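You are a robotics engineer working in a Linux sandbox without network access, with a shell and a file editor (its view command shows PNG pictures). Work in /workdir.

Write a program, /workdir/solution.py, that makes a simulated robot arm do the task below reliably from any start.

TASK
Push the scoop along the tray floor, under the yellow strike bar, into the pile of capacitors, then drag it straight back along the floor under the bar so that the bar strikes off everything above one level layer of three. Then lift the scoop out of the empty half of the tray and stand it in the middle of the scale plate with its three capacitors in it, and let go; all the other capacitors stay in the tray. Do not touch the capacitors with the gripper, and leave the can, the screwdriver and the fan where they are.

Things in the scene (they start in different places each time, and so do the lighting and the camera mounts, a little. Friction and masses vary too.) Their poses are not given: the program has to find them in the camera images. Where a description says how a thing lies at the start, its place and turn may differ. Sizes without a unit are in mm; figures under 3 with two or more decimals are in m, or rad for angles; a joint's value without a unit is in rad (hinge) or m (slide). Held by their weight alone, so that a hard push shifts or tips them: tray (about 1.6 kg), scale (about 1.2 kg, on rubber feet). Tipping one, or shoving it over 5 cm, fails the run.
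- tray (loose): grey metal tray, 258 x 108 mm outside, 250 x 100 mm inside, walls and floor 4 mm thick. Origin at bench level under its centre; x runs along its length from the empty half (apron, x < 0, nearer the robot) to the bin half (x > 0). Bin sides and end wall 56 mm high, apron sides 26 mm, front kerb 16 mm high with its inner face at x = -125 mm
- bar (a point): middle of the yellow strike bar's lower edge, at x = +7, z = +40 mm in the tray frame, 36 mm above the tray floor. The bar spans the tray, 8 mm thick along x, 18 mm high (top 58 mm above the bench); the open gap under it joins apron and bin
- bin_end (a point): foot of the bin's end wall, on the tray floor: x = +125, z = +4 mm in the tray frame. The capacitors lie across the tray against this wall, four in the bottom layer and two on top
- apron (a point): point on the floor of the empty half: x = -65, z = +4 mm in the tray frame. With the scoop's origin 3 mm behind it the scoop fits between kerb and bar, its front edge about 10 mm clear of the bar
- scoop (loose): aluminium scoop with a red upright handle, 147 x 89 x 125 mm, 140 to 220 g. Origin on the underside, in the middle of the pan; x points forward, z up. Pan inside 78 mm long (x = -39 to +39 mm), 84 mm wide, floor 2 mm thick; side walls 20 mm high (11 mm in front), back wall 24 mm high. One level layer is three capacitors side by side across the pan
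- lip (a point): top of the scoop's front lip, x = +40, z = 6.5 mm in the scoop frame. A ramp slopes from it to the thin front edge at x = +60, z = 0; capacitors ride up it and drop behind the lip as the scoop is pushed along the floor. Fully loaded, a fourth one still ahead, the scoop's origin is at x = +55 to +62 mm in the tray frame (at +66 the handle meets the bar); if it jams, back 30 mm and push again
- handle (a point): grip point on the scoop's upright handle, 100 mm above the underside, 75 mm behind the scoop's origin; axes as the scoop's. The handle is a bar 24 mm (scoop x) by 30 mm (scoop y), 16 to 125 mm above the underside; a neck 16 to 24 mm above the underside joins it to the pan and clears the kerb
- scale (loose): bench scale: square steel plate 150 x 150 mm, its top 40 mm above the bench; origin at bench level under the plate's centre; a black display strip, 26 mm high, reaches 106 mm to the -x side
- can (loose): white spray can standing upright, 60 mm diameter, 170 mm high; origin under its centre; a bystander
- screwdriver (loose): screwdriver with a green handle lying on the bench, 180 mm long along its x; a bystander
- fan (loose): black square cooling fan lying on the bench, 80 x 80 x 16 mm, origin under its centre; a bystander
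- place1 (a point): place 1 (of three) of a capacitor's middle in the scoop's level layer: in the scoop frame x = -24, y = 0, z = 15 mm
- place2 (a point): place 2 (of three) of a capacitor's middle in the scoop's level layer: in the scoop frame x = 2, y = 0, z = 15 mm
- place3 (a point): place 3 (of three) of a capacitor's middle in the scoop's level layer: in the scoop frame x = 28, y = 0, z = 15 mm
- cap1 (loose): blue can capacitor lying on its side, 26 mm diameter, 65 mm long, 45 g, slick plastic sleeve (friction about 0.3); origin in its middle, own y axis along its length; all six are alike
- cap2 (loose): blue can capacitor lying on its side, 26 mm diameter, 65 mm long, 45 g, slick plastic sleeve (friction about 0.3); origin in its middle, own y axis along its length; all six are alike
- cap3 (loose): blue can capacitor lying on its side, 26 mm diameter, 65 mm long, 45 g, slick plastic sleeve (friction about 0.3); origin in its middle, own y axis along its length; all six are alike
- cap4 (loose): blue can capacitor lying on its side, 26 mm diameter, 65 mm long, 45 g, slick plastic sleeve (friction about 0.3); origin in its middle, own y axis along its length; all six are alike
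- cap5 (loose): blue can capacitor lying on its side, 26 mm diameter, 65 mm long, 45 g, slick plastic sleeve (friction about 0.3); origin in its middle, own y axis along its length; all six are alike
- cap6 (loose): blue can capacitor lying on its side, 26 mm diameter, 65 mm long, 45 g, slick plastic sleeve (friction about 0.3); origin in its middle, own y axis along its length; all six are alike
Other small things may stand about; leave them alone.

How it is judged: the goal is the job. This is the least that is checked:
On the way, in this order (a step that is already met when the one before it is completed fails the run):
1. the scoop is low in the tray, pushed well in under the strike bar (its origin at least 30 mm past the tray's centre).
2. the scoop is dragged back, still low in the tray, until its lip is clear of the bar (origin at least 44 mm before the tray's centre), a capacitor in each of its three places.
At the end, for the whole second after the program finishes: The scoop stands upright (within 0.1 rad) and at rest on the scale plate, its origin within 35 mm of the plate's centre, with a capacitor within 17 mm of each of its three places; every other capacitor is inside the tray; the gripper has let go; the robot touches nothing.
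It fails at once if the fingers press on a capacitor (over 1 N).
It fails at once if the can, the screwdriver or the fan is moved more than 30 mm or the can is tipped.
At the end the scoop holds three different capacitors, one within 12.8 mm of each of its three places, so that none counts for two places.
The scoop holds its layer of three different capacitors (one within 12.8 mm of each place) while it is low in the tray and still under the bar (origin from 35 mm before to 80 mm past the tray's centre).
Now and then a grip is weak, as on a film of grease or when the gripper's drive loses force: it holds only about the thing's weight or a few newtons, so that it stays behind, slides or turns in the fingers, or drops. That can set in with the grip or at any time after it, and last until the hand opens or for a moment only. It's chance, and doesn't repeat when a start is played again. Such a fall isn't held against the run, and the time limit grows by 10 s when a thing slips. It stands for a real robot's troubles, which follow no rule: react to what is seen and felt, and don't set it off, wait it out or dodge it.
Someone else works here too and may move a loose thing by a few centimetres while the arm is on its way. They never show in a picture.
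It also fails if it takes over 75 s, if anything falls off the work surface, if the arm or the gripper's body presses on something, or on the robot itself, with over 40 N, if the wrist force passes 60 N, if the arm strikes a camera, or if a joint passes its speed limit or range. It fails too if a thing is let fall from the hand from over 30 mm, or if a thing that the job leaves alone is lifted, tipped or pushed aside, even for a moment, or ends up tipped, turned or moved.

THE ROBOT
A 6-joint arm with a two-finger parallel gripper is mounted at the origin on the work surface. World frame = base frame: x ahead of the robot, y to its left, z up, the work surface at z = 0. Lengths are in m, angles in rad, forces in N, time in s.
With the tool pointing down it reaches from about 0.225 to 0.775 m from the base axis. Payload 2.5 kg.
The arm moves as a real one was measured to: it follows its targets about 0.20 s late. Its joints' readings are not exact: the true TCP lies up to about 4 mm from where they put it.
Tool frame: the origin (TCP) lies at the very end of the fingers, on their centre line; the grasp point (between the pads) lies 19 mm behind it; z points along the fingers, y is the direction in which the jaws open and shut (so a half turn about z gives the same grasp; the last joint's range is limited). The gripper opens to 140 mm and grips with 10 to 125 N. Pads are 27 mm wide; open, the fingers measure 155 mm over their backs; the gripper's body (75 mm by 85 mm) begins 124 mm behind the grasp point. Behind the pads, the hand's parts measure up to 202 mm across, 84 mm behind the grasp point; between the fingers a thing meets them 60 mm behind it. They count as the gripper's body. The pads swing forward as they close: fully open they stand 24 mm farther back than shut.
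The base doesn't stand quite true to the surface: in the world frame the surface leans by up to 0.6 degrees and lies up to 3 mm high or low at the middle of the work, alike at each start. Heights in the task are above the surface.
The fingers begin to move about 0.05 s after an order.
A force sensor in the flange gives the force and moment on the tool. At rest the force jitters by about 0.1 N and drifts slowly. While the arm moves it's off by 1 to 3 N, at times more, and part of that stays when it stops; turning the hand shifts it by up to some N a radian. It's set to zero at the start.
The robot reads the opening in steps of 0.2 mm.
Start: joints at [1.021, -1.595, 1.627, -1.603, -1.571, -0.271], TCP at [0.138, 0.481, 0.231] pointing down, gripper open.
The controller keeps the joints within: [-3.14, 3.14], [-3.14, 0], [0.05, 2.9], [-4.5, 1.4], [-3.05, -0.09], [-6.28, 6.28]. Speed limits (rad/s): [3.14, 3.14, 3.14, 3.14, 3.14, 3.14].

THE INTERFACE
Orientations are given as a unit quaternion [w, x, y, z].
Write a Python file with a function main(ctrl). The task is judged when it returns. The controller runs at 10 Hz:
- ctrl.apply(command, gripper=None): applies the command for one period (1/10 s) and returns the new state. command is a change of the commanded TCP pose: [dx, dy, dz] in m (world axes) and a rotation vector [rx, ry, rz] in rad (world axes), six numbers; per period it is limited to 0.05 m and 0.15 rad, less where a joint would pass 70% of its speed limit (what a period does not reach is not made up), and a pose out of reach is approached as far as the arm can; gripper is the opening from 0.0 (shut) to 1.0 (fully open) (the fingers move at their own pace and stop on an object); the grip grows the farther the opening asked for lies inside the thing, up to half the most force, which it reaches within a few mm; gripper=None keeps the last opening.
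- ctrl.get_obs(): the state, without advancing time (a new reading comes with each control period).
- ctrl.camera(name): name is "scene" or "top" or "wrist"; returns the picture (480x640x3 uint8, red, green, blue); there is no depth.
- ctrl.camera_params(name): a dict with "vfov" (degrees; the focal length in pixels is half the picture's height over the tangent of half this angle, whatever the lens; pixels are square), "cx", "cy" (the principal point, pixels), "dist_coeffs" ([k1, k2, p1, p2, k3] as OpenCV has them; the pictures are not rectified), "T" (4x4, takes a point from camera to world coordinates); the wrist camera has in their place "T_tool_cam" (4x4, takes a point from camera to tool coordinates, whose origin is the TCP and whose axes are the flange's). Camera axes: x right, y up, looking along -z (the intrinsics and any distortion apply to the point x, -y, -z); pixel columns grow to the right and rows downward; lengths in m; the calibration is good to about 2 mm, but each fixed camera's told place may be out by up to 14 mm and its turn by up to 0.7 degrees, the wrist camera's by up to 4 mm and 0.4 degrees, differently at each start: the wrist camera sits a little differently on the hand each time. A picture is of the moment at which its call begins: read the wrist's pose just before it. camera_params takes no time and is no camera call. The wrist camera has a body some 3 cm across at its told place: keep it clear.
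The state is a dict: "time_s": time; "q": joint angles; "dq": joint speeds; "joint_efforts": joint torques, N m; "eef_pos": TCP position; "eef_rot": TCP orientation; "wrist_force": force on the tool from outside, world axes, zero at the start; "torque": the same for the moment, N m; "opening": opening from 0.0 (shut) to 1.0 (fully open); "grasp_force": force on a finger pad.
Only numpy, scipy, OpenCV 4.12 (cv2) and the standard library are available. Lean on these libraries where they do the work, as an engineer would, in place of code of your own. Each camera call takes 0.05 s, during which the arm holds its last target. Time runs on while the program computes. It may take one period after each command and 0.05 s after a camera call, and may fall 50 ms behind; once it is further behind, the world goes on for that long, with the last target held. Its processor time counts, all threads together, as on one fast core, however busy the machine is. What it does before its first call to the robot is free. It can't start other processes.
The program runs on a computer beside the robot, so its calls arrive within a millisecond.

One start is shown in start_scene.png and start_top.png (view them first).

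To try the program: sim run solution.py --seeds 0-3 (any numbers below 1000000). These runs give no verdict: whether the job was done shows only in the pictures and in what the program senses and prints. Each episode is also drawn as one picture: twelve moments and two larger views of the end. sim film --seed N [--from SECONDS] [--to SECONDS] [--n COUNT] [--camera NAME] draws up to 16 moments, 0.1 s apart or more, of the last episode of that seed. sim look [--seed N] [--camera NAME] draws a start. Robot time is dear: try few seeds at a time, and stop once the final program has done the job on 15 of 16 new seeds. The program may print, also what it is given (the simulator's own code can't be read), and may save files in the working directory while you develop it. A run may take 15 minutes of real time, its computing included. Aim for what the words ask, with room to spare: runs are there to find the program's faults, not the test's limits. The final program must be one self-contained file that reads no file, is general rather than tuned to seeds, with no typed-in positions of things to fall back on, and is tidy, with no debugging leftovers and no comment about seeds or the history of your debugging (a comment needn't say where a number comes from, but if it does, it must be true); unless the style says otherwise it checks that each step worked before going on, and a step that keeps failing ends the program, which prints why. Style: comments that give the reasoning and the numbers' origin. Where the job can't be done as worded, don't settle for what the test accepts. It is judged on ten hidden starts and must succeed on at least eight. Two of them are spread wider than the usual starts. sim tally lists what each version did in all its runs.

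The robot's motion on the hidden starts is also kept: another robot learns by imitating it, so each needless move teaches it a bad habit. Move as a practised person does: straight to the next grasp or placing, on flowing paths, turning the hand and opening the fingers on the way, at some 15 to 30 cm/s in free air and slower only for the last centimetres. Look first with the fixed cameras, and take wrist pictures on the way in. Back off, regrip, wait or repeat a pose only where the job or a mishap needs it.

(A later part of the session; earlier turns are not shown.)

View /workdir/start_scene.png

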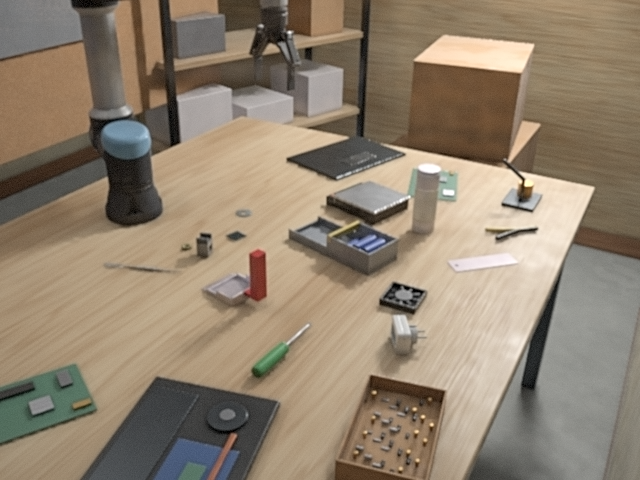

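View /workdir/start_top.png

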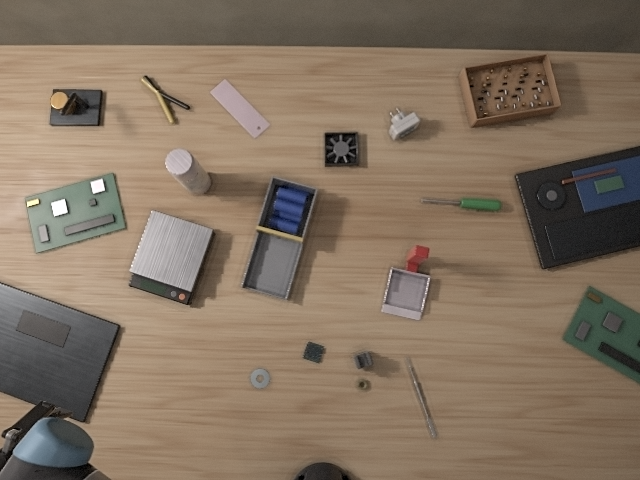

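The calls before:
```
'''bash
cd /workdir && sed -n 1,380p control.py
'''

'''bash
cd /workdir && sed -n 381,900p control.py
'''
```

```text
    def red_patch(self):
        """Pixels (column, row) of the largest red patch."""
        _, labels, stats, _ = cv2.connectedComponentsWithStats((self.colour['red'] > 0.5).astype(np.uint8))
        if len(stats) < 2:
            return np.zeros((1, 2), int)
        return np.argwhere(labels == 1 + np.argmax(stats[1:, cv2.CC_STAT_AREA]))[:, ::-1]

    def red_box(self):
        """Left, top, right and bottom of the largest red patch."""
        patch = self.red_patch()
        return np.concatenate([patch.min(0), patch.max(0)])

    def red_agreement(self, pose, others):
        """1 if the handle of a scoop at this pose is red and accounts for the red patch, else less."""
        covered = np.zeros(self.size[::-1], np.uint8)
        for box in SCOOP.boxes[:2]:
            corners = self.project(carry(pose, grid(*(box + [-2 * MM, 2 * MM])))).clip(-2000, 2000)
            cv2.fillConvexPoly(covered, cv2.convexHull(np.rint(corners).astype(np.int32)), 1)
        columns, rows = self.red_patch().T
        is_red = self.share('red', carry(pose, SCOOP.patches[0][2]), others)
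        return min(1, covered[rows, columns].mean() / 0.85) * min(1, is_red / 0.7)

    def share(self, colour, points, others=()):
        """Mean of a colour map over those of the world points that are in sight (0 if none is)."""
        pixels = self.project(points)
        seen = self.inside(pixels)
        for other, T_other in others:
            seen &= ~other.hides(T_other, self.eye, points)
        columns, rows = np.rint(pixels[seen]).astype(int).T
        return self.colour[colour][rows, columns].mean() if seen.any() else 0.0


# Leeways for View.refine. The bench's height and lean are known to about 4 mm and 0.6 degrees.
FLAT = np.array([0.02, 0.02, 0, 0, 0, 0.2])
STANDING = np.array([0.01, 0.01, 0.004, 0.004, 0.004, 0.05])
FREE = np.array([0.01, 0.01, 0.01, 0.1, 0.1, 0.1])

GOOD_MATCH, SURE_MATCH = 0.3, 0.52      # right fits read 0.45 to 0.7, near misses up to 0.5

HANDLE_X = -75 * MM


def gap(A, B):
    """How far two poses are apart across the bench; a turn counts at 0.1 m out."""
    return np.linalg.norm([*(A - B)[:2, 3], 0.1 * wrap(yaw_of(A) - yaw_of(B))])


def second(pair):
    return pair[1]


def best_free_fit(view, ranked, others):
    """Best (pose, match) of the scoop reached from the leading guesses, with no tilt ruled out."""
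    fits = []
    for _, pose in ranked[:8]:
        for _ in range(3):
            pose, matched = view.refine(SCOOP, pose, FREE, others, widths=(5, 3, 1.5))
        fits.append((pose, matched * view.red_agreement(pose, others)))
    return max(fits, key=second)


class GiveUp(Exception):
    """The job cannot be finished."""


class Mishap(Exception):
    """A step went wrong in a way that another try may mend."""


class Thing:
    """A model and the present belief about where it is."""

    def __init__(self, name, model, view, anchors, pivot_x=0.0, reach=0.024, turns=24):
        """Finds the thing in the top picture: its point (pivot_x, 0) lies near one of the anchors."""
        poses = [frame(a[0], a[1], 0, yaw) @ frame(-pivot_x) for a in anchors
                 for yaw in np.arange(turns) * 2 * np.pi / turns]
        if not poses:
            raise GiveUp(f'the {name} is not in the top picture')
        _, pose = view.search(model, poses, reach, 0.006)
        _, pose = view.search(model, turned(pose, np.radians(np.arange(-12, 13, 3))), 0.012, 0.003)
        self.pose, _ = view.refine(model, pose, FLAT)
        self.name, self.model = name, model
        self.level = 0.0        # height of what it stands on
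        self.leeway = STANDING
        self.reach = 0.066      # how far from the belief a wrist picture is searched
        self.sightings = []     # the last few (x, y, z, yaw) from the wrist camera
        self.seen_from = None   # where the hand was at the last wrist sighting

    def sight(self, view, others):
        """Finds the thing again in a wrist picture. Returns whether it was seen well.

        The search is wide every time: the top camera errs by up to 30 mm, and someone may move
        the thing by a few centimetres at any moment.
        """
        model, start = self.model, self.pose.copy()
        start[2, 3] = self.level
        score, found = view.search(model, turned(start, np.radians(np.arange(-20, 21, 5))), self.reach, 0.006, others)
        if not np.isfinite(score):
            return False
        _, found = view.search(model, turned(found, np.radians([-2, 0, 2])), 0.006, 0.002, others)
        pose, matched = view.refine(model, found, self.leeway, others)
        if self.sightings and gap(pose, self.pose) > 1.5 * MM:      # believe a change only if it fits better
            start[2, 3] = (self.level + self.pose[2, 3]) / 2
            pose, matched = max((pose, matched), view.refine(model, start, self.leeway, others), key=second)
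        in_sight = len(view.visible_edges(model, pose, others)[0]) / len(model.points)
        colour, _, patch = model.patches[0]
        if matched < GOOD_MATCH or in_sight < 0.25 or view.share(colour, carry(pose, patch), others) < 0.5:
            return False
        # The median of three sightings outvotes a stray one; a big jump means the thing was moved.
        if gap(pose, self.pose) > 12 * MM:
            self.sightings = []
        self.sightings = self.sightings[-2:] + [(*pose[:3, 3], yaw_of(start) + wrap(yaw_of(pose) - yaw_of(start)))]
        *position, yaw = np.median(self.sightings, 0) if len(self.sightings) == 3 else self.sightings[-1]
        self.pose = turned(start, [yaw - yaw_of(start)])[0]     # the fit's own tilt is mostly noise
        self.pose[:3, 3] = position
        return True

    def put(self, pose, felt=False):
        """Takes a pose known by other means. A height that was felt beats any that is seen."""
        self.pose, self.level, self.sightings = pose, pose[2, 3], []
        self.leeway = STANDING * [1, 1, not felt, 1, 1, 1]


# ---------------------------------------------------------------- motion

DOWN = np.diag([1.0, -1, -1, 1])    # the tool pointing down, its x along the world's
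PERIOD, PICTURE_TIME = 0.1, 0.05
TURN_RATE = 1.1                     # rad/s; stays under the controller's 0.15 rad a period

Stroke = namedtuple('Stroke', 'change bend start cruise ramp')


def progress(stroke, t):
    """Share of a stroke done at time t: a cosine ramp up to speed, a cruise, a cosine ramp down."""
    def run_up(t):
        u = np.clip(t, 0, stroke.ramp)
        return u / 2 - stroke.ramp / (2 * np.pi) * np.sin(np.pi * u / stroke.ramp) + np.maximum(t - stroke.ramp, 0)
    return (run_up(t - stroke.start) - run_up(t - stroke.start - stroke.cruise)) / stroke.cruise


def still_to_go(strokes, t):
    """What the strokes have yet to add at time t. A bend bows the path out, most at half way."""
    shares = [progress(stroke, t) for stroke in strokes]
    return sum((1 - u) * (stroke.change - 4 * u * stroke.bend) for stroke, u in zip(strokes, shares))


def to_matrix(place):
    return leaned(frame(*place[:4]), *place[4:]) @ DOWN


def to_place(T, near_yaw):
    """A tool pose as (x, y, z, yaw, tilt about x, tilt about y), the yaw taken nearest near_yaw."""
    upright = T @ DOWN
    axis = np.cross([0, 0, 1], upright[:3, 2])
    tilt = axis[:2] / np.sinc(tilt_of(upright) / np.pi)
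    return np.array([*T[:3, 3], near_yaw + wrap(yaw_of(leaned(upright, *-tilt)) - near_yaw), *tilt])


def up(height):
    return np.array([0, 0, height, 0, 0, 0])


class Arm:
    """Moves the hand by a sum of smooth strokes.

    Strokes may overlap, which rounds the corners between them, and a correction from a picture is
    just one more small stroke, so the hand need not stop for it.
    """

    def __init__(self, ctrl):
        self.ctrl = ctrl
        self.obs = ctrl.get_obs()
        self.command = to_place(self.tool, 0.0)
        self.goal = self.command.copy()
        self.strokes, self.clock, self.ticks = [], 0.0, 0
        self.opening = None
        self.wrist_params = ctrl.camera_params('wrist')

    @property
    def tool(self):
        T = frame(*self.obs['eef_pos'])
        T[:3, :3] = Rotation.from_quat(np.roll(self.obs['eef_rot'], -1)).as_matrix()
        return T

    @property
    def place(self):
        return to_place(self.tool, self.command[3])

    @property
    def force(self):
        return np.array(self.obs['wrist_force'])

    @property
    def moment(self):
        return np.array(self.obs['torque'])

    @property
    def hand(self):
        """The fingers as an obstacle to sight."""
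        return fingers(self.obs['opening']), self.tool

    def stroke(self, change, speed, ramp, delay=0.0, bend=np.zeros(6)):
        length = np.hypot(np.linalg.norm(change[:3]), 3 * np.linalg.norm(bend))
        cruise = max(length / speed, np.linalg.norm(change[3:]) / TURN_RATE, 0.01)
        return Stroke(change, bend, self.clock + max(delay, 0), cruise, ramp)

    def start(self, stroke):
        """Adds a stroke; returns the time at which it will end."""
        self.strokes.append(stroke)
        self.goal = self.goal + stroke.change
        return stroke.start + stroke.cruise + stroke.ramp

    def shift(self, change, speed, ramp, delay=0.0):
        return self.start(self.stroke(change, speed, ramp, delay))

    def halt(self, here=False):
        """Drops all strokes. With `here` it also takes back the lead the command has on the arm."""
        self.strokes = []
        self.goal = self.place if here else self.command.copy()

    def step(self, look_every=0):
        """One control period. Every look_every-th one ends with a wrist picture, which is returned."""
        self.clock += PERIOD + (PICTURE_TIME / look_every if look_every else 0)
        self.strokes = [s for s in self.strokes if s.start + s.cruise + s.ramp > self.clock]
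        change = self.goal - still_to_go(self.strokes, self.clock) - self.command
        # What the controller cuts off a step is lost, so keep under its limits: 0.05 m, 0.15 rad,
        # and 0.22 rad for a joint (the base swings the hand round, the last joint turns it back).
        x, y = self.command[:2]
        swing = (x * change[1] - y * change[0]) / (x * x + y * y)
        change /= max(1, np.linalg.norm(change[:3]) / 0.045, np.linalg.norm(change[3:]) / 0.145,
                      abs(swing) / 0.17, abs(swing - change[3]) / 0.19)
        turn = to_matrix(self.command + change)[:3, :3] @ to_matrix(self.command)[:3, :3].T
        self.command = self.command + change
        self.obs = self.ctrl.apply([*change[:3], *Rotation.from_matrix(turn).as_rotvec()], self.opening)
        self.ticks += 1
        return self.look() if look_every and self.ticks % look_every == 0 else None

    def settle(self):
        """Runs until the strokes are done and the arm, 0.2 s behind, has all but caught up."""
        while self.strokes:
            self.step()
        for _ in range(5):
            if np.linalg.norm((self.place - self.goal)[:3]) < 2 * MM:
                break
            self.step()

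    def look(self):
        self.obs = self.ctrl.get_obs()
        T_cam = self.tool @ self.wrist_params['T_tool_cam']
        return View('wrist', self.ctrl.camera('wrist'), self.wrist_params, T_cam)

    def look_from_top(self):
        params = self.ctrl.camera_params('top')
        return View('top', self.ctrl.camera('top'), params, np.asarray(params['T']))


# ---------------------------------------------------------------- the job

OPEN, NARROW = 60 / 140, 46 / 140       # 18 or 11 mm of room on either side of the 24 mm handle
# Heights of the fingertips above the scoop's underside:
GRIP_HEIGHT = 70 * MM       # 55 mm of pad on the handle, and 16 mm over the bar when pushed in
HIGH_GRIP = 98 * MM         # the links, from 72 mm up the fingers, are then above the 170 mm can
HOVER = 165 * MM            # 40 mm over the handle's top

OVER_CAN = 0.21             # fingertip height that clears the 170 mm can
CARRY_HEIGHT = 72 * MM      # the scoop's underside, 14 mm over the bar, the tallest thing on the way
TRAY_FLOOR, PLATE = 4 * MM, 40 * MM
APRON_X = -70 * MM          # leaves 13 mm to the bar in front and 13 mm to the kerb behind
FULL_X = 57 * MM            # fully loaded, by the task
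DEEP_ENOUGH = 32 * MM       # a jam here or deeper is a full pan with two more in a row ahead (at 34 mm)
FAST, LADEN, DRAG, PUSH, CREEP = 0.28, 0.24, 0.10, 0.08, 0.012     # m/s
STIFFNESS = 4500            # N/m, measured pressing the scoop on the tray floor
TOUCH = 2.0                 # N, above the force noise of a slow straight move
WEAK_GRIP = 48              # N; a sound grip reads 60 to 70
LADEN_SAG = 3 * MM          # the laden scoop touches this much sooner than pictures foretell
SCOOP_WEIGHT = 1.8          # N, the middle of its range
TRIES = 8

# The scoop's outline from above, and room to keep between it and the can (found to about 25 mm).
OUTLINE = np.array([(-95, -15, 0), (-95, 15, 0), (-42, -45, 0), (-42, 45, 0), (10, -45, 0), (10, 45, 0),
                    (60, -45, 0), (60, 0, 0), (60, 45, 0)]) * MM
CAN_RADIUS, CAN_ROOM = 30 * MM, 55 * MM


def shortfall(values, wanted):
    """By how much values along a path dip below what is wanted, or below its ends if they are lower."""
    return max(0, min(wanted, values[0], values[-1]) - values.min())


class Job:
    def __init__(self, ctrl):
        self.arm = Arm(ctrl)
        top = self.arm.look_from_top()
        self.scoop = Thing('scoop', SCOOP, top, top.blobs('red', 0.08, 3e-4)[:2], HANDLE_X)
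        self.tray = Thing('tray', TRAY, top, top.blobs('blue', 0.04, 1e-3)[:3], 75 * MM)
        self.scale = Thing('scale', SCALE, top, top.spots(0.15, 0.04, 3), reach=0.03)
        self.can = Thing('can', CAN, top, top.spots(0.06, 0.15, 8), turns=1)
        self.held = None        # the scoop's pose in the tool frame, while it is gripped
        self.unsound = False    # this grip is short, has been weak, or has let the scoop move
        self.handle_box = None  # where this grip shows the handle in the wrist picture
        self.slide_zero = None  # and what apparent_slide reads for it
        self.bench = None       # the bench's height as last felt through the scoop
        self.rest_place = None  # the hand's place when the scoop last stood on something
        self.rest_level = None  # and the height of that something
        self.free_force = None  # the vertical force reading with the scoop just off the floor
        self.free_moment = None  # and the moment reading
        self.deepest = -np.inf  # how far the scoop has been pushed in, in the tray frame
        self.shoved = 0.0       # how far pushes have shifted the tray
        self.pushed = False     # the pan has been pushed into the pile
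        self.filled = False     # it has been dragged back with its layer of three

    def run(self):
        for _ in range(TRIES):
            try:
                if self.held is None and not (self.filled and self.on_scale()):
                    self.take_scoop()
                if not self.filled:
                    if not self.in_tray():
                        self.deliver(self.tray, lambda: self.tray.pose @ frame(APRON_X, 0, TRAY_FLOOR))
                    self.fill()
                if self.held is not None:
                    # The pan fits on the plate whichever way it points, so the hand need not turn.
                    yaw = yaw_of(self.scoop_pose())
                    self.deliver(self.scale, lambda: frame(*carry(self.scale.pose, (0, 0, PLATE)), yaw))
                self.let_go()
                return
            except Mishap as mishap:
                print(f'{self.arm.obs["time_s"]:.1f} s: {mishap}')
                self.recover()
        raise GiveUp(f'still not done after {TRIES} tries')

    # ---- where the scoop is

    def scoop_pose(self):
        return self.scoop.pose if self.held is None else self.arm.tool @ self.held

    def scoop_in_tray_frame(self):
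        return np.linalg.inv(self.tray.pose) @ self.scoop_pose()

    def in_tray(self):
        T = self.scoop_in_tray_frame()
        return (-0.09 < T[0, 3] < 0.07 and abs(T[1, 3]) < 0.012 and T[2, 3] < 0.012
                and abs(yaw_of(T)) < 0.2 and tilt_of(T) < 0.1)

    def on_scale(self):
        T = np.linalg.inv(self.scale.pose) @ self.scoop_pose()
        return np.hypot(*T[:2, 3]) < 0.015 and T[2, 3] < PLATE + 0.007 and tilt_of(T) < 0.06

    def cramped(self):
        """Whether the can stands where the fingers' links would be, give or take 15 mm.

        The links are 36 mm thick and, with the jaws open, stand out 75 mm along their line.
        """
        along, across, _ = np.abs(carry(np.linalg.inv(self.scoop.pose @ frame(HANDLE_X)), self.can.pose[:3, 3]))
        return bool(along < CAN_RADIUS + 90 * MM and across < CAN_RADIUS + 33 * MM)

    def over_last_rest(self):
        """Whether the hand is bound no farther than straight over where the scoop last stood."""
        return np.hypot(*(self.arm.command - self.rest_place)[:2]) < 5 * MM

    def hand_for(self, scoop_pose):
        return to_place(scoop_pose @ np.linalg.inv(self.held), self.arm.goal[3])

    def layer_is_level(self, view):
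        """Blue over each of the three places, and none riding on the ramp."""
        def blue(x):
            points = grid((x - 6, x, x + 6), (-15, 0, 15), (25,)) * MM
            return view.share('blue', carry(self.scoop_pose(), points), [self.arm.hand])
        return all(blue(x) > 0.7 for x in (-26, 0, 26)) and blue(52) < 0.7

    def apparent_slide(self, view):
        """How far the scoop seems to have slid down between the pads, going by the handle's top.

        The far edge of the top is near the camera and well off its axis: a slide of 1 mm moves it
        by a pixel or more. The first slide that puts that edge on red is the one.
        """
        pose = self.scoop_pose()
        far_side = -np.sign(carry(np.linalg.inv(pose), view.eye)[1])
        edge = carry(pose, grid((-79, -75, -71), (15 * far_side,), (125,)) * MM)
        for slide in np.arange(-10, 60) * MM:
```

```text
            if view.share('red', edge + slide * self.arm.tool[:3, 2]) > 0.5:
                return slide
        return 60 * MM

    def note_hold(self, hold, view):
        """Remembers how the scoop sits in the hand, and how that looks."""
        self.held = hold
        self.handle_box, self.slide_zero = view.red_box(), self.apparent_slide(view)

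    def measure_hold(self, view):
        """The scoop's pose in the tool frame, and how well it fits the picture."""
        tool, others = self.arm.tool, [self.arm.hand]
        leeway = np.array([0.002, 0.002, 0, 0.01, 0.01, 0.01])
        slide = self.apparent_slide(view) - self.slide_zero
        pose, matched = view.refine(SCOOP, tool @ frame(z=slide) @ self.held, leeway, others)
        if slide > 10 * MM:     # unless glare has taken the red off the top, and nothing has slid
            pose, matched = max((pose, matched), view.refine(SCOOP, tool @ self.held, leeway, others),
                                key=lambda fit: fit[1] + 0.05 * (fit[0] is pose))
        return np.linalg.inv(tool) @ pose, matched

    def step(self, look_every=0):
        """One period, watching the grip if there is one."""
        arm = self.arm
        view = arm.step(look_every)
        if self.held is None:
            return view
        if arm.obs['opening'] < 0.1:
            raise Mishap('the scoop has left the fingers')
        if arm.obs['grasp_force'] < WEAK_GRIP and not self.unsound:
            self.unsound = True
            raise Mishap('the grip has lost its force')
        # The handle keeps its place in the wrist picture; if it seems not to, the model decides.
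        # Standing in the tray the scoop cannot slide down, and the bar and the pile hide its edges.
        if view is not None and not self.in_tray() and np.abs(view.red_box() - self.handle_box).max() > 3:
            hold, matched = self.measure_hold(view)
            if np.linalg.norm((hold - self.held)[:3, 3]) > 4.5 * MM or matched < GOOD_MATCH:
                self.unsound = True
                raise Mishap('the scoop has moved in the fingers')
        return view

    def follow(self, thing, aim, view):
        """If the picture shows the thing, bends the motion by as much as aim() has moved sideways."""
        others = [self.arm.hand] + ([] if self.held is None else [(SCOOP, self.scoop_pose())])
        if view is None or not thing.sight(view, others):
            return 0.0
        thing.seen_from = self.arm.place
        change = (aim() - self.arm.goal) * [1, 1, 0, 1, 0, 0]
        size = np.linalg.norm(change * [1, 1, 0, 0.1, 0, 0])     # a turn counts at the pan, 0.1 m out
        if size > 0.6 * MM:
            self.arm.shift(change, 0.15, 0.35)
        return size

    # ---- free moves

    def plan_crossing(self, goal, speed, delay):
        """The quickest level stroke to the goal that keeps from the robot's base and from the can."""
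        arm = self.arm
        change = (goal - arm.goal) * [1, 1, 0, 1, 1, 1]
        sideways = np.array([-change[1], change[0], 0, 0, 0, 0]) / max(np.hypot(*change[:2]), 1e-6)
        other_way = change - [0, 0, 0, 2 * np.pi * np.sign(change[3]), 0, 0]
        # The last joint reads about (direction of reach - yaw) and ends at +-6.28.
        turnable = [c for c in (change, other_way) if abs(np.arctan2(goal[1], goal[0]) - arm.goal[3] - c[3]) < 5.6]

        def cost(stroke):
            u = np.linspace(0, 1, 25)[:, None]
            places = arm.goal + u * stroke.change + 4 * u * (1 - u) * stroke.bend
            radii = np.hypot(places[:, 0], places[:, 1])
            trouble = shortfall(radii, 0.30) + shortfall(-radii, -0.74)
            if self.held is not None:
                outline = carry(DOWN @ self.held, OUTLINE) @ [1, 1j, 0]     # as complex numbers
                points = (places[:, :2] @ [1, 1j])[:, None] + np.exp(1j * places[:, 3:4]) * outline
                room = np.abs(points - complex(*self.can.pose[:2, 3])).min(1) - CAN_RADIUS
                trouble += 3 * shortfall(room, CAN_ROOM)
            return stroke.cruise + 2 * np.linalg.norm(stroke.bend) + 40 * trouble

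        return min((arm.stroke(c, speed, 0.6, delay, bend * sideways)
                    for c in turnable for bend in np.arange(-6, 7) * 0.02), key=cost)

    def arrive_over(self, thing, aim):
        """Follows the thing until the hand is about to be over it and has seen it from near by."""
        arm = self.arm
        thing.seen_from = None
        patience = 12
        while patience:
            self.follow(thing, aim, self.step(look_every=2))
            soon = still_to_go(arm.strokes, arm.clock + 0.15) + np.zeros(6)
            if np.linalg.norm(soon * [1, 1, 0, 0.1, 0.1, 0.1]) < 5 * MM:
                if thing.seen_from is not None and np.hypot(*(thing.seen_from - arm.goal)[:2]) < 0.13:
                    return
                patience -= 1
                if patience < 8:
                    thing.reach = 0.12      # perhaps it was moved farther than usual
        raise Mishap(f'the wrist camera does not find the {thing.name}')

    # ---- taking the scoop

    def take_scoop(self):
        arm, scoop = self.arm, self.scoop
        arm.opening = NARROW if self.cramped() else OPEN
        # Of the two grips, half a turn apart, take the one that needs less turning.
        grip = min((frame(HANDLE_X, 0, 0, side * np.pi / 2) @ DOWN for side in (1, -1)),
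                   key=lambda g: abs(to_place(scoop.pose @ g, arm.goal[3])[3] - arm.goal[3]))

        def aim(height=HOVER):
            return to_place(scoop.pose @ frame(z=height) @ grip, arm.goal[3])

        off = np.linalg.inv(scoop.pose @ grip) @ arm.tool
        if np.hypot(*off[:2, 3]) > 10 * MM or abs(yaw_of(off)) > 0.2 or tilt_of(off) > 0.15:
            cruising = max(aim()[2], OVER_CAN if np.hypot(*(aim() - arm.goal)[:2]) > 50 * MM else 0)
            risen = arm.shift(up(max(cruising - arm.goal[2], 0)), FAST, 0.3)
            there = arm.start(self.plan_crossing(aim(), FAST, risen - arm.clock - 0.3))
            arm.shift(up(aim()[2] - arm.goal[2]), 0.12, 0.5, max(there - 0.9, risen) - arm.clock)
            self.arrive_over(scoop, aim)
        for _ in range(3):
            cramped = self.cramped()
            height, arm.opening = (HIGH_GRIP, NARROW) if cramped else (GRIP_HEIGHT, OPEN)
            if self.straddle(lambda: aim(height)):
                self.close()
                self.unsound = cramped      # too short a hold to push with
                return
            arm.halt(here=True)
            risen = arm.shift(up(max(aim(HOVER - 20 * MM)[2] - arm.goal[2], 0)), FAST, 0.2)
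            arm.shift((aim() - arm.goal) * [1, 1, 0, 1, 1, 1], 0.15, 0.3, risen - arm.clock - 0.1)
            self.arrive_over(scoop, aim)
        raise Mishap('the handle is never where the fingers are going')

    def straddle(self, aim):
        """Brings the open fingers down beside the handle. Returns False if it was moved meanwhile."""
        arm = self.arm
        free = arm.force[2]
        there = arm.shift(aim() - arm.goal, 0.13, 0.35)
        # The fingers take 0.25 s to shut, in which the arm makes up its last 5 mm.
        while arm.clock < there or (arm.place[2] - arm.goal[2] > 5 * MM and arm.clock < there + 0.5):
            # Until the fingertips are past the handle's top, look as often as can be.
            above = carry(np.linalg.inv(self.scoop.pose), arm.place[:3])[2] > 118 * MM
            moved = self.follow(self.scoop, aim, self.step(look_every=1 if above else 0))
            if moved > 10 * MM or arm.force[2] - free > 8:
                return False
        return True

    def close(self):
        arm = self.arm
        self.free_force, self.free_moment = arm.force[2] - SCOOP_WEIGHT, arm.moment
        arm.opening = 0.0
        for _ in range(8):
            arm.step()
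            if arm.obs['grasp_force'] > WEAK_GRIP:
                break
        width = arm.obs['opening'] * 140
        if not 20 < width < 27:
            raise Mishap(f'the fingers shut to {width:.0f} mm, not on the 24 mm handle')
        # Closing centres the handle between the pads and squares it to them; only its place along
        # the pads stays as it was. The picture then gives the rest, with the wrist camera's own
        # offset in it, which cancels against the same offset in pictures of the tray and scale.
        before = np.linalg.inv(arm.tool) @ self.scoop.pose
        square = DOWN @ frame(yaw=np.pi / 2 * np.sign(yaw_of(DOWN @ before))) @ frame(-HANDLE_X)
        handle = carry(before, (HANDLE_X, 0, 0))
        guess = frame(handle[0], 0, handle[2]) @ square
        view, others = arm.look(), [arm.hand, (TRAY, self.tray.pose)]
        _, pose = view.search(SCOOP, [arm.tool @ guess], 0.008, 0.002, others)
        pose, matched = view.refine(SCOOP, pose, np.array([0.004, 0.004, 0.002, 0.002, 0.002, 0.008]), others)
        if tilt_of(pose) > 0.05 and matched < SURE_MATCH:       # it leaned, and may have turned in closing
            pose = arm.tool @ max((guess, matched), self.search_hold(view, guess), key=second)[0]
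        self.note_hold(np.linalg.inv(arm.tool) @ pose, view)
        if self.bench is None:
            self.bench = pose[2, 3]
        self.tray.seen_from = self.scale.seen_from = None
        self.note_rest()
        if self.filled and not self.layer_is_level(view):
            print('the fall has upset the layer; filling again (a capacitor outside the tray is past help)')
            self.filled = self.pushed = False

    # ---- carrying and setting down

    def deliver(self, thing, spot):
        """Lifts the scoop, carries it over spot() on the thing and lowers it until it touches."""
        arm = self.arm

        def aim():
            return self.hand_for(spot())

        pose = self.scoop_pose()
        if thing.seen_from is None or gap(pose, spot()) > 3 * MM or tilt_of(pose) > 0.03:
            lowest = carry(pose, OUTLINE)[:, 2].min()
            risen = arm.shift(up(max(thing.pose[2, 3] + CARRY_HEIGHT - lowest, 0)), 0.18, 0.35)
            # Set off sideways only as the lift tails off: by then a picture has shown that the scoop
            # came along, and it is above the tray's walls before it has moved a few millimetres.
            while arm.clock < risen - 0.25:
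                self.step(look_every=2)
            arm.start(self.plan_crossing(aim(), LADEN if self.filled else FAST, 0))
            self.arrive_over(thing, aim)
        self.lower(thing, aim)
        if not self.unsound:    # the touch tells the thing's height better than any picture
            felt = frame(z=self.scoop_pose()[2, 3] - spot()[2, 3]) @ thing.pose
            thing.put(felt, felt=True)
            self.bench = felt[2, 3]
        self.note_rest()

    def lower(self, thing, aim):
        """Lowers the hand, creeping over the last millimetres, until the scoop is felt to stand."""
        arm = self.arm
        # Pictures and the last touch each foretell the height to about 4 mm; go by the higher.
        expected = aim()[2] + max(self.bench - thing.pose[2, 3], 0) + self.filled * LADEN_SAG
        # A flat landing presses with about 10 N for each mm that the command leads, so the quick
        # stroke ends short of that height, the more so if the scoop may slide, and the rest is a creep.
        short = (10 if self.unsound else 4) * MM
        there = arm.shift(up(expected + short - arm.goal[2]), 0.15, 0.35)
        arm.shift(up(-short - 16 * MM), CREEP, 0.1, there - arm.clock)
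        forces = [arm.force[2]]
        trouble = None
        while arm.strokes:
            self.free_force, self.free_moment = np.median(forces[-5:]), arm.moment
            view = self.step(look_every=2 if arm.place[2] > expected + short + 12 * MM else 0)
            moved = self.follow(thing, aim, view)
            forces.append(arm.force[2])
            pressing, early = forces[-1] - self.free_force, arm.place[2] - expected
            if early <= short + 5 * MM and pressing > TOUCH:
                arm.halt()
                # Take back the command's lead; the joints themselves give 0.04 mm a newton.
                arm.goal[2] = arm.place[2] + 0.04 * MM * pressing - TOUCH / STIFFNESS
                arm.step()
                return
            if pressing > 3 * TOUCH:
                trouble = f'the scoop met something {early / MM:.0f} mm too high'
                break
            if moved > 8 * MM:
                trouble = f'the {thing.name} moved while the scoop was coming down'
                break
        arm.halt(here=True)
        thing.seen_from = None
        self.unsound |= trouble is None     # then the scoop does not hang as it is believed to
        raise Mishap(trouble or 'the scoop found nothing to stand on')

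    def note_rest(self):
        self.rest_place, self.rest_level = self.arm.goal.copy(), self.scoop_pose()[2, 3]

    # ---- in the tray

    def slide_to(self, x, speed, ramp):
        """Starts a stroke along the tray's centre line; the height is left to keep_on_floor."""
        change = (self.hand_for(self.tray.pose @ frame(x)) - self.arm.goal) * [1, 1, 0, 1, 0, 0]
        return self.arm.shift(change, speed, ramp)

    def keep_on_floor(self):
        """Keeps the scoop lightly on the floor, which may lean by 1.5 mm over the length of a push.

        It corrects a quarter of the error each period, as the arm answers two periods late.
        """
        error = self.arm.force[2] - self.free_force - TOUCH
        self.arm.goal[2] += np.clip(0.25 * error / STIFFNESS, -0.25 * MM, 0.25 * MM)

    def fill(self):
        arm = self.arm
        if self.unsound:
            raise Mishap('taking a better grip now that the scoop stands in the tray')
        for _ in range(4):
            if not self.pushed:
                self.push()
                if self.deepest < DEEP_ENOUGH:
                    print(f'jammed at {self.deepest / MM:.0f} mm; backing off to push again')
                    self.slide_to(self.scoop_in_tray_frame()[0, 3] - 30 * MM, DRAG, 0.2)
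                    arm.settle()
                    continue
                self.pushed = True
            if self.drag_back():
                self.filled = True
                self.note_rest()
                return
            print('the pan does not hold a level layer of three; pushing again')
            self.pushed = False
        raise GiveUp('four pushes did not fill the scoop')

    def push(self):
        """Pushes in to the full depth, or until the capacitors stand solid against the end wall.

        The tray starts to slide at about 7 N. A push at the pan shows best in the moment at the
        flange, 0.3 m above it: floor friction gives up to 0.5 Nm, a sliding tray 1.6 Nm or more.
        So does knocking a capacitor, but only for one reading.
        """
        arm = self.arm
        across = self.tray.pose[:3, 1]
        before = self.tray.pose
        # A brisk push gets under the upper capacitors before they can drop into the row and jam it.
        # A jam at that speed shoves the tray some 17 mm, so once that has happened twice, go gently.
        self.slide_to(FULL_X, PUSH if self.shoved < 20 * MM else PUSH / 3, 0.3)
        hard = 0
        while arm.strokes or np.hypot(*(arm.place - arm.goal)[:2]) > 3 * MM:
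            self.step()
            hard = hard + 1 if np.dot(arm.moment - self.free_moment, across) > 1.1 else 0
            if hard == 2:
                height = arm.goal[2]
                arm.halt(here=True)
                arm.goal[2] = height
                break
            self.keep_on_floor()
        self.tray.sightings = []    # the push may have shifted it a little
        self.tray.sight(arm.look(), [arm.hand, (SCOOP, self.scoop_pose())])
        self.shoved += gap(self.tray.pose, before)
        self.deepest = max(self.deepest, self.scoop_in_tray_frame()[0, 3])

    def drag_back(self):
        """Drags the scoop back to the apron. Returns whether it came with a level layer of three."""
        arm = self.arm
        self.slide_to(APRON_X, DRAG, 0.35)
        while True:
            view = self.step(look_every=2)
            self.keep_on_floor()
            self.follow(self.tray, lambda: self.hand_for(self.tray.pose @ frame(APRON_X)), view)
            # From here on the front edge is behind the bar, and the whole pan can be seen.
            if self.scoop_in_tray_frame()[0, 3] < -58 * MM or not arm.strokes:
                return self.layer_is_level(view or arm.look())

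    # ---- on the scale

    def release(self):
        arm = self.arm
        if self.held is not None:
            self.scoop.put(self.scoop_pose())
        self.held, arm.opening = None, NARROW if self.cramped() else OPEN
        for _ in range(8):
            arm.step()
            if arm.obs['opening'] > 0.9 * NARROW:
                break

    def let_go(self):
        arm = self.arm
        self.release()
        arm.shift(up(max(self.scoop.pose[2, 3] + HOVER - arm.goal[2], 0)), 0.22, 0.35)
        while arm.strokes:
            arm.step()
        view = arm.look()
        if not self.scoop.sight(view, [arm.hand]):
            raise Mishap('the scoop is not standing as it was put')
        self.scale.sight(view, [arm.hand, (SCOOP, self.scoop.pose)])
        off_centre = np.hypot(*(self.scoop.pose - self.scale.pose)[:2, 3])
        if not self.layer_is_level(view):
            raise GiveUp('the scoop stands on the scale, but not with a level layer of three')
        if off_centre > 20 * MM:
            raise Mishap('the scoop is off the middle of the plate')
        print(f'done: three capacitors in the scoop, {off_centre / MM:.0f} mm from the middle of the plate '
              f'(pushed in to {self.deepest / MM:.0f} mm)')

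    # ---- after a mishap

    def recover(self):
        """Stops, works out where the scoop is, and leaves things so that run() can go on."""
        arm = self.arm
        arm.halt()
        arm.goal[2] = arm.place[2]      # rise no farther: the higher the scoop, the worse its fall
        arm.step()
        arm.step()
        gripped = self.held is not None and arm.obs['opening'] > 0.1
        if gripped and not self.in_tray():
            if not self.unsound:
                return      # the grip is good: the step can simply be tried again
            gripped = self.remeasure_hold()
            if gripped and not self.in_tray() and not self.on_scale():
                if not self.over_last_rest():
                    return      # it hangs in the fingers on the way: carry on with it as it hangs
                self.put_back()
        self.release()
        if gripped and tilt_of(self.scoop.pose) < 0.1:      # let go standing, so it should be where it was
            level = min(self.scoop.pose[2, 3], self.rest_level) if self.over_last_rest() else self.scoop.pose[2, 3]
            self.scoop.put(frame(*self.scoop.pose[:2, 3], level, yaw_of(self.scoop.pose)))
            view = arm.look()
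            if self.scoop.sight(view, [arm.hand]) and view.red_agreement(self.scoop.pose, [arm.hand]) > 0.9:
                return
        self.find_scoop()

    def remeasure_hold(self):
        """Finds how the scoop hangs after it slid or turned. Returns whether it is in the fingers."""
        view = self.arm.look()
        hold, matched = self.measure_hold(view)
        if matched < SURE_MATCH:
            hold, matched = max((hold, matched), self.search_hold(view, self.held), key=second)
        if matched < GOOD_MATCH:
            return False
        self.note_hold(hold, view)
        handle_top = carry(hold, (HANDLE_X, 0, 125 * MM))
        return handle_top[2] < -5 * MM

    def search_hold(self, view, hold):
        """Best (hold, match) among those reached from this one by turning and sliding between the pads."""
        tool, others = self.arm.tool, [self.arm.hand]
        pads = tool @ frame(z=-19 * MM)
        poses = [pads @ leaned(np.eye(4), pitch, roll) @ frame(z=(19 + slide) * MM) @ hold
                 for pitch in np.radians([-10, 0, 10]) for roll in np.radians(np.arange(-42, 43, 6))
                 for slide in range(-24, 50, 8)]
        pose, matched = best_free_fit(view, view.rank(SCOOP, poses, 0.012, 0.004, others), others)
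        return np.linalg.inv(tool) @ pose, matched

    def put_back(self):
        """Lowers the scoop onto where it last stood, unless it is there already."""
        arm = self.arm
        height = carry(self.scoop_pose(), OUTLINE)[:, 2].min() - self.rest_level
        if height > 6 * MM:     # stop short by the measurement's error, so as not to land hard
            arm.shift(up(4 * MM - height), 0.15, 0.3)
            arm.settle()

    def find_scoop(self):
        """Finds the loose scoop: from where the hand is if that gives a sure fit, else from higher up."""
        arm = self.arm
        fits = []
        for height in (0, OVER_CAN + 0.02, OVER_CAN + 0.10):
            if height > arm.goal[2]:
                arm.shift(up(height - arm.goal[2]), FAST, 0.3)
                arm.settle()
            fits.append(self.fit_loose(arm.look(), [arm.hand]))
            pose, matched = max(fits, key=second)
            if matched > SURE_MATCH:
                break
        if matched < GOOD_MATCH or tilt_of(pose) > 1.1:
            raise GiveUp('the scoop cannot be found standing or leaning near by; it may have fallen over')
        self.scoop.put(pose)

    def fit_loose(self, view, others):
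        """Best (pose, match) of a scoop that stands on the bench, tray or scale, or leans on them."""
        anchors = view.blobs('red', 0.09, 2e-4)
        if not anchors:
            return self.scoop.pose, 0.0
        red, yaw = view.project(anchors[0]), yaw_of(self.scoop.pose)
        bench = self.tray.pose[2, 3]

        def resting(attitude, level):
            """The scoop so turned, its lowest corner at this level, its handle where the red is."""
            attitude[2, 3] = level - carry(attitude, OUTLINE[2:])[:, 2].min()
            handle = carry(attitude, (HANDLE_X, 0, 0.08))
            return frame(*(view.on_plane(red, handle[2]) - handle)) @ attitude

        fits = []
        for level in (bench + TRAY_FLOOR / 2, bench + PLATE):
            poses = [resting(frame(yaw=yaw + turn), level) for turn in np.radians(np.arange(-60, 61, 6))]
            _, pose = view.search(SCOOP, poses, 0.03, 0.005, others)
            _, pose = view.search(SCOOP, turned(pose, np.radians([-3, 0, 3])), 0.006, 0.002, others)
            pose, matched = view.refine(SCOOP, pose, STANDING, others)
            fits.append((pose, matched * view.red_agreement(pose, others)))
        upright = max(fits, key=second)
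        if upright[1] > SURE_MATCH:
            return upright
        poses = [resting(frame(yaw=yaw + turn) @ leaned(np.eye(4), roll, pitch), bench + level)
                 for level in (0, 0.025) for turn in np.radians(np.arange(-30, 31, 10))
                 for roll in np.radians(np.arange(-56, 57, 8)) for pitch in np.radians(np.arange(-30, 31, 10))]
        leaning = best_free_fit(view, view.rank(SCOOP, poses, 0.018, 0.006, others), others)
        return leaning if leaning[1] > upright[1] + 0.03 and tilt_of(leaning[0]) > 0.04 else upright


def main(ctrl):
    try:
        Job(ctrl).run()
    except GiveUp as reason:
        print(f'stopped: {reason}')
```

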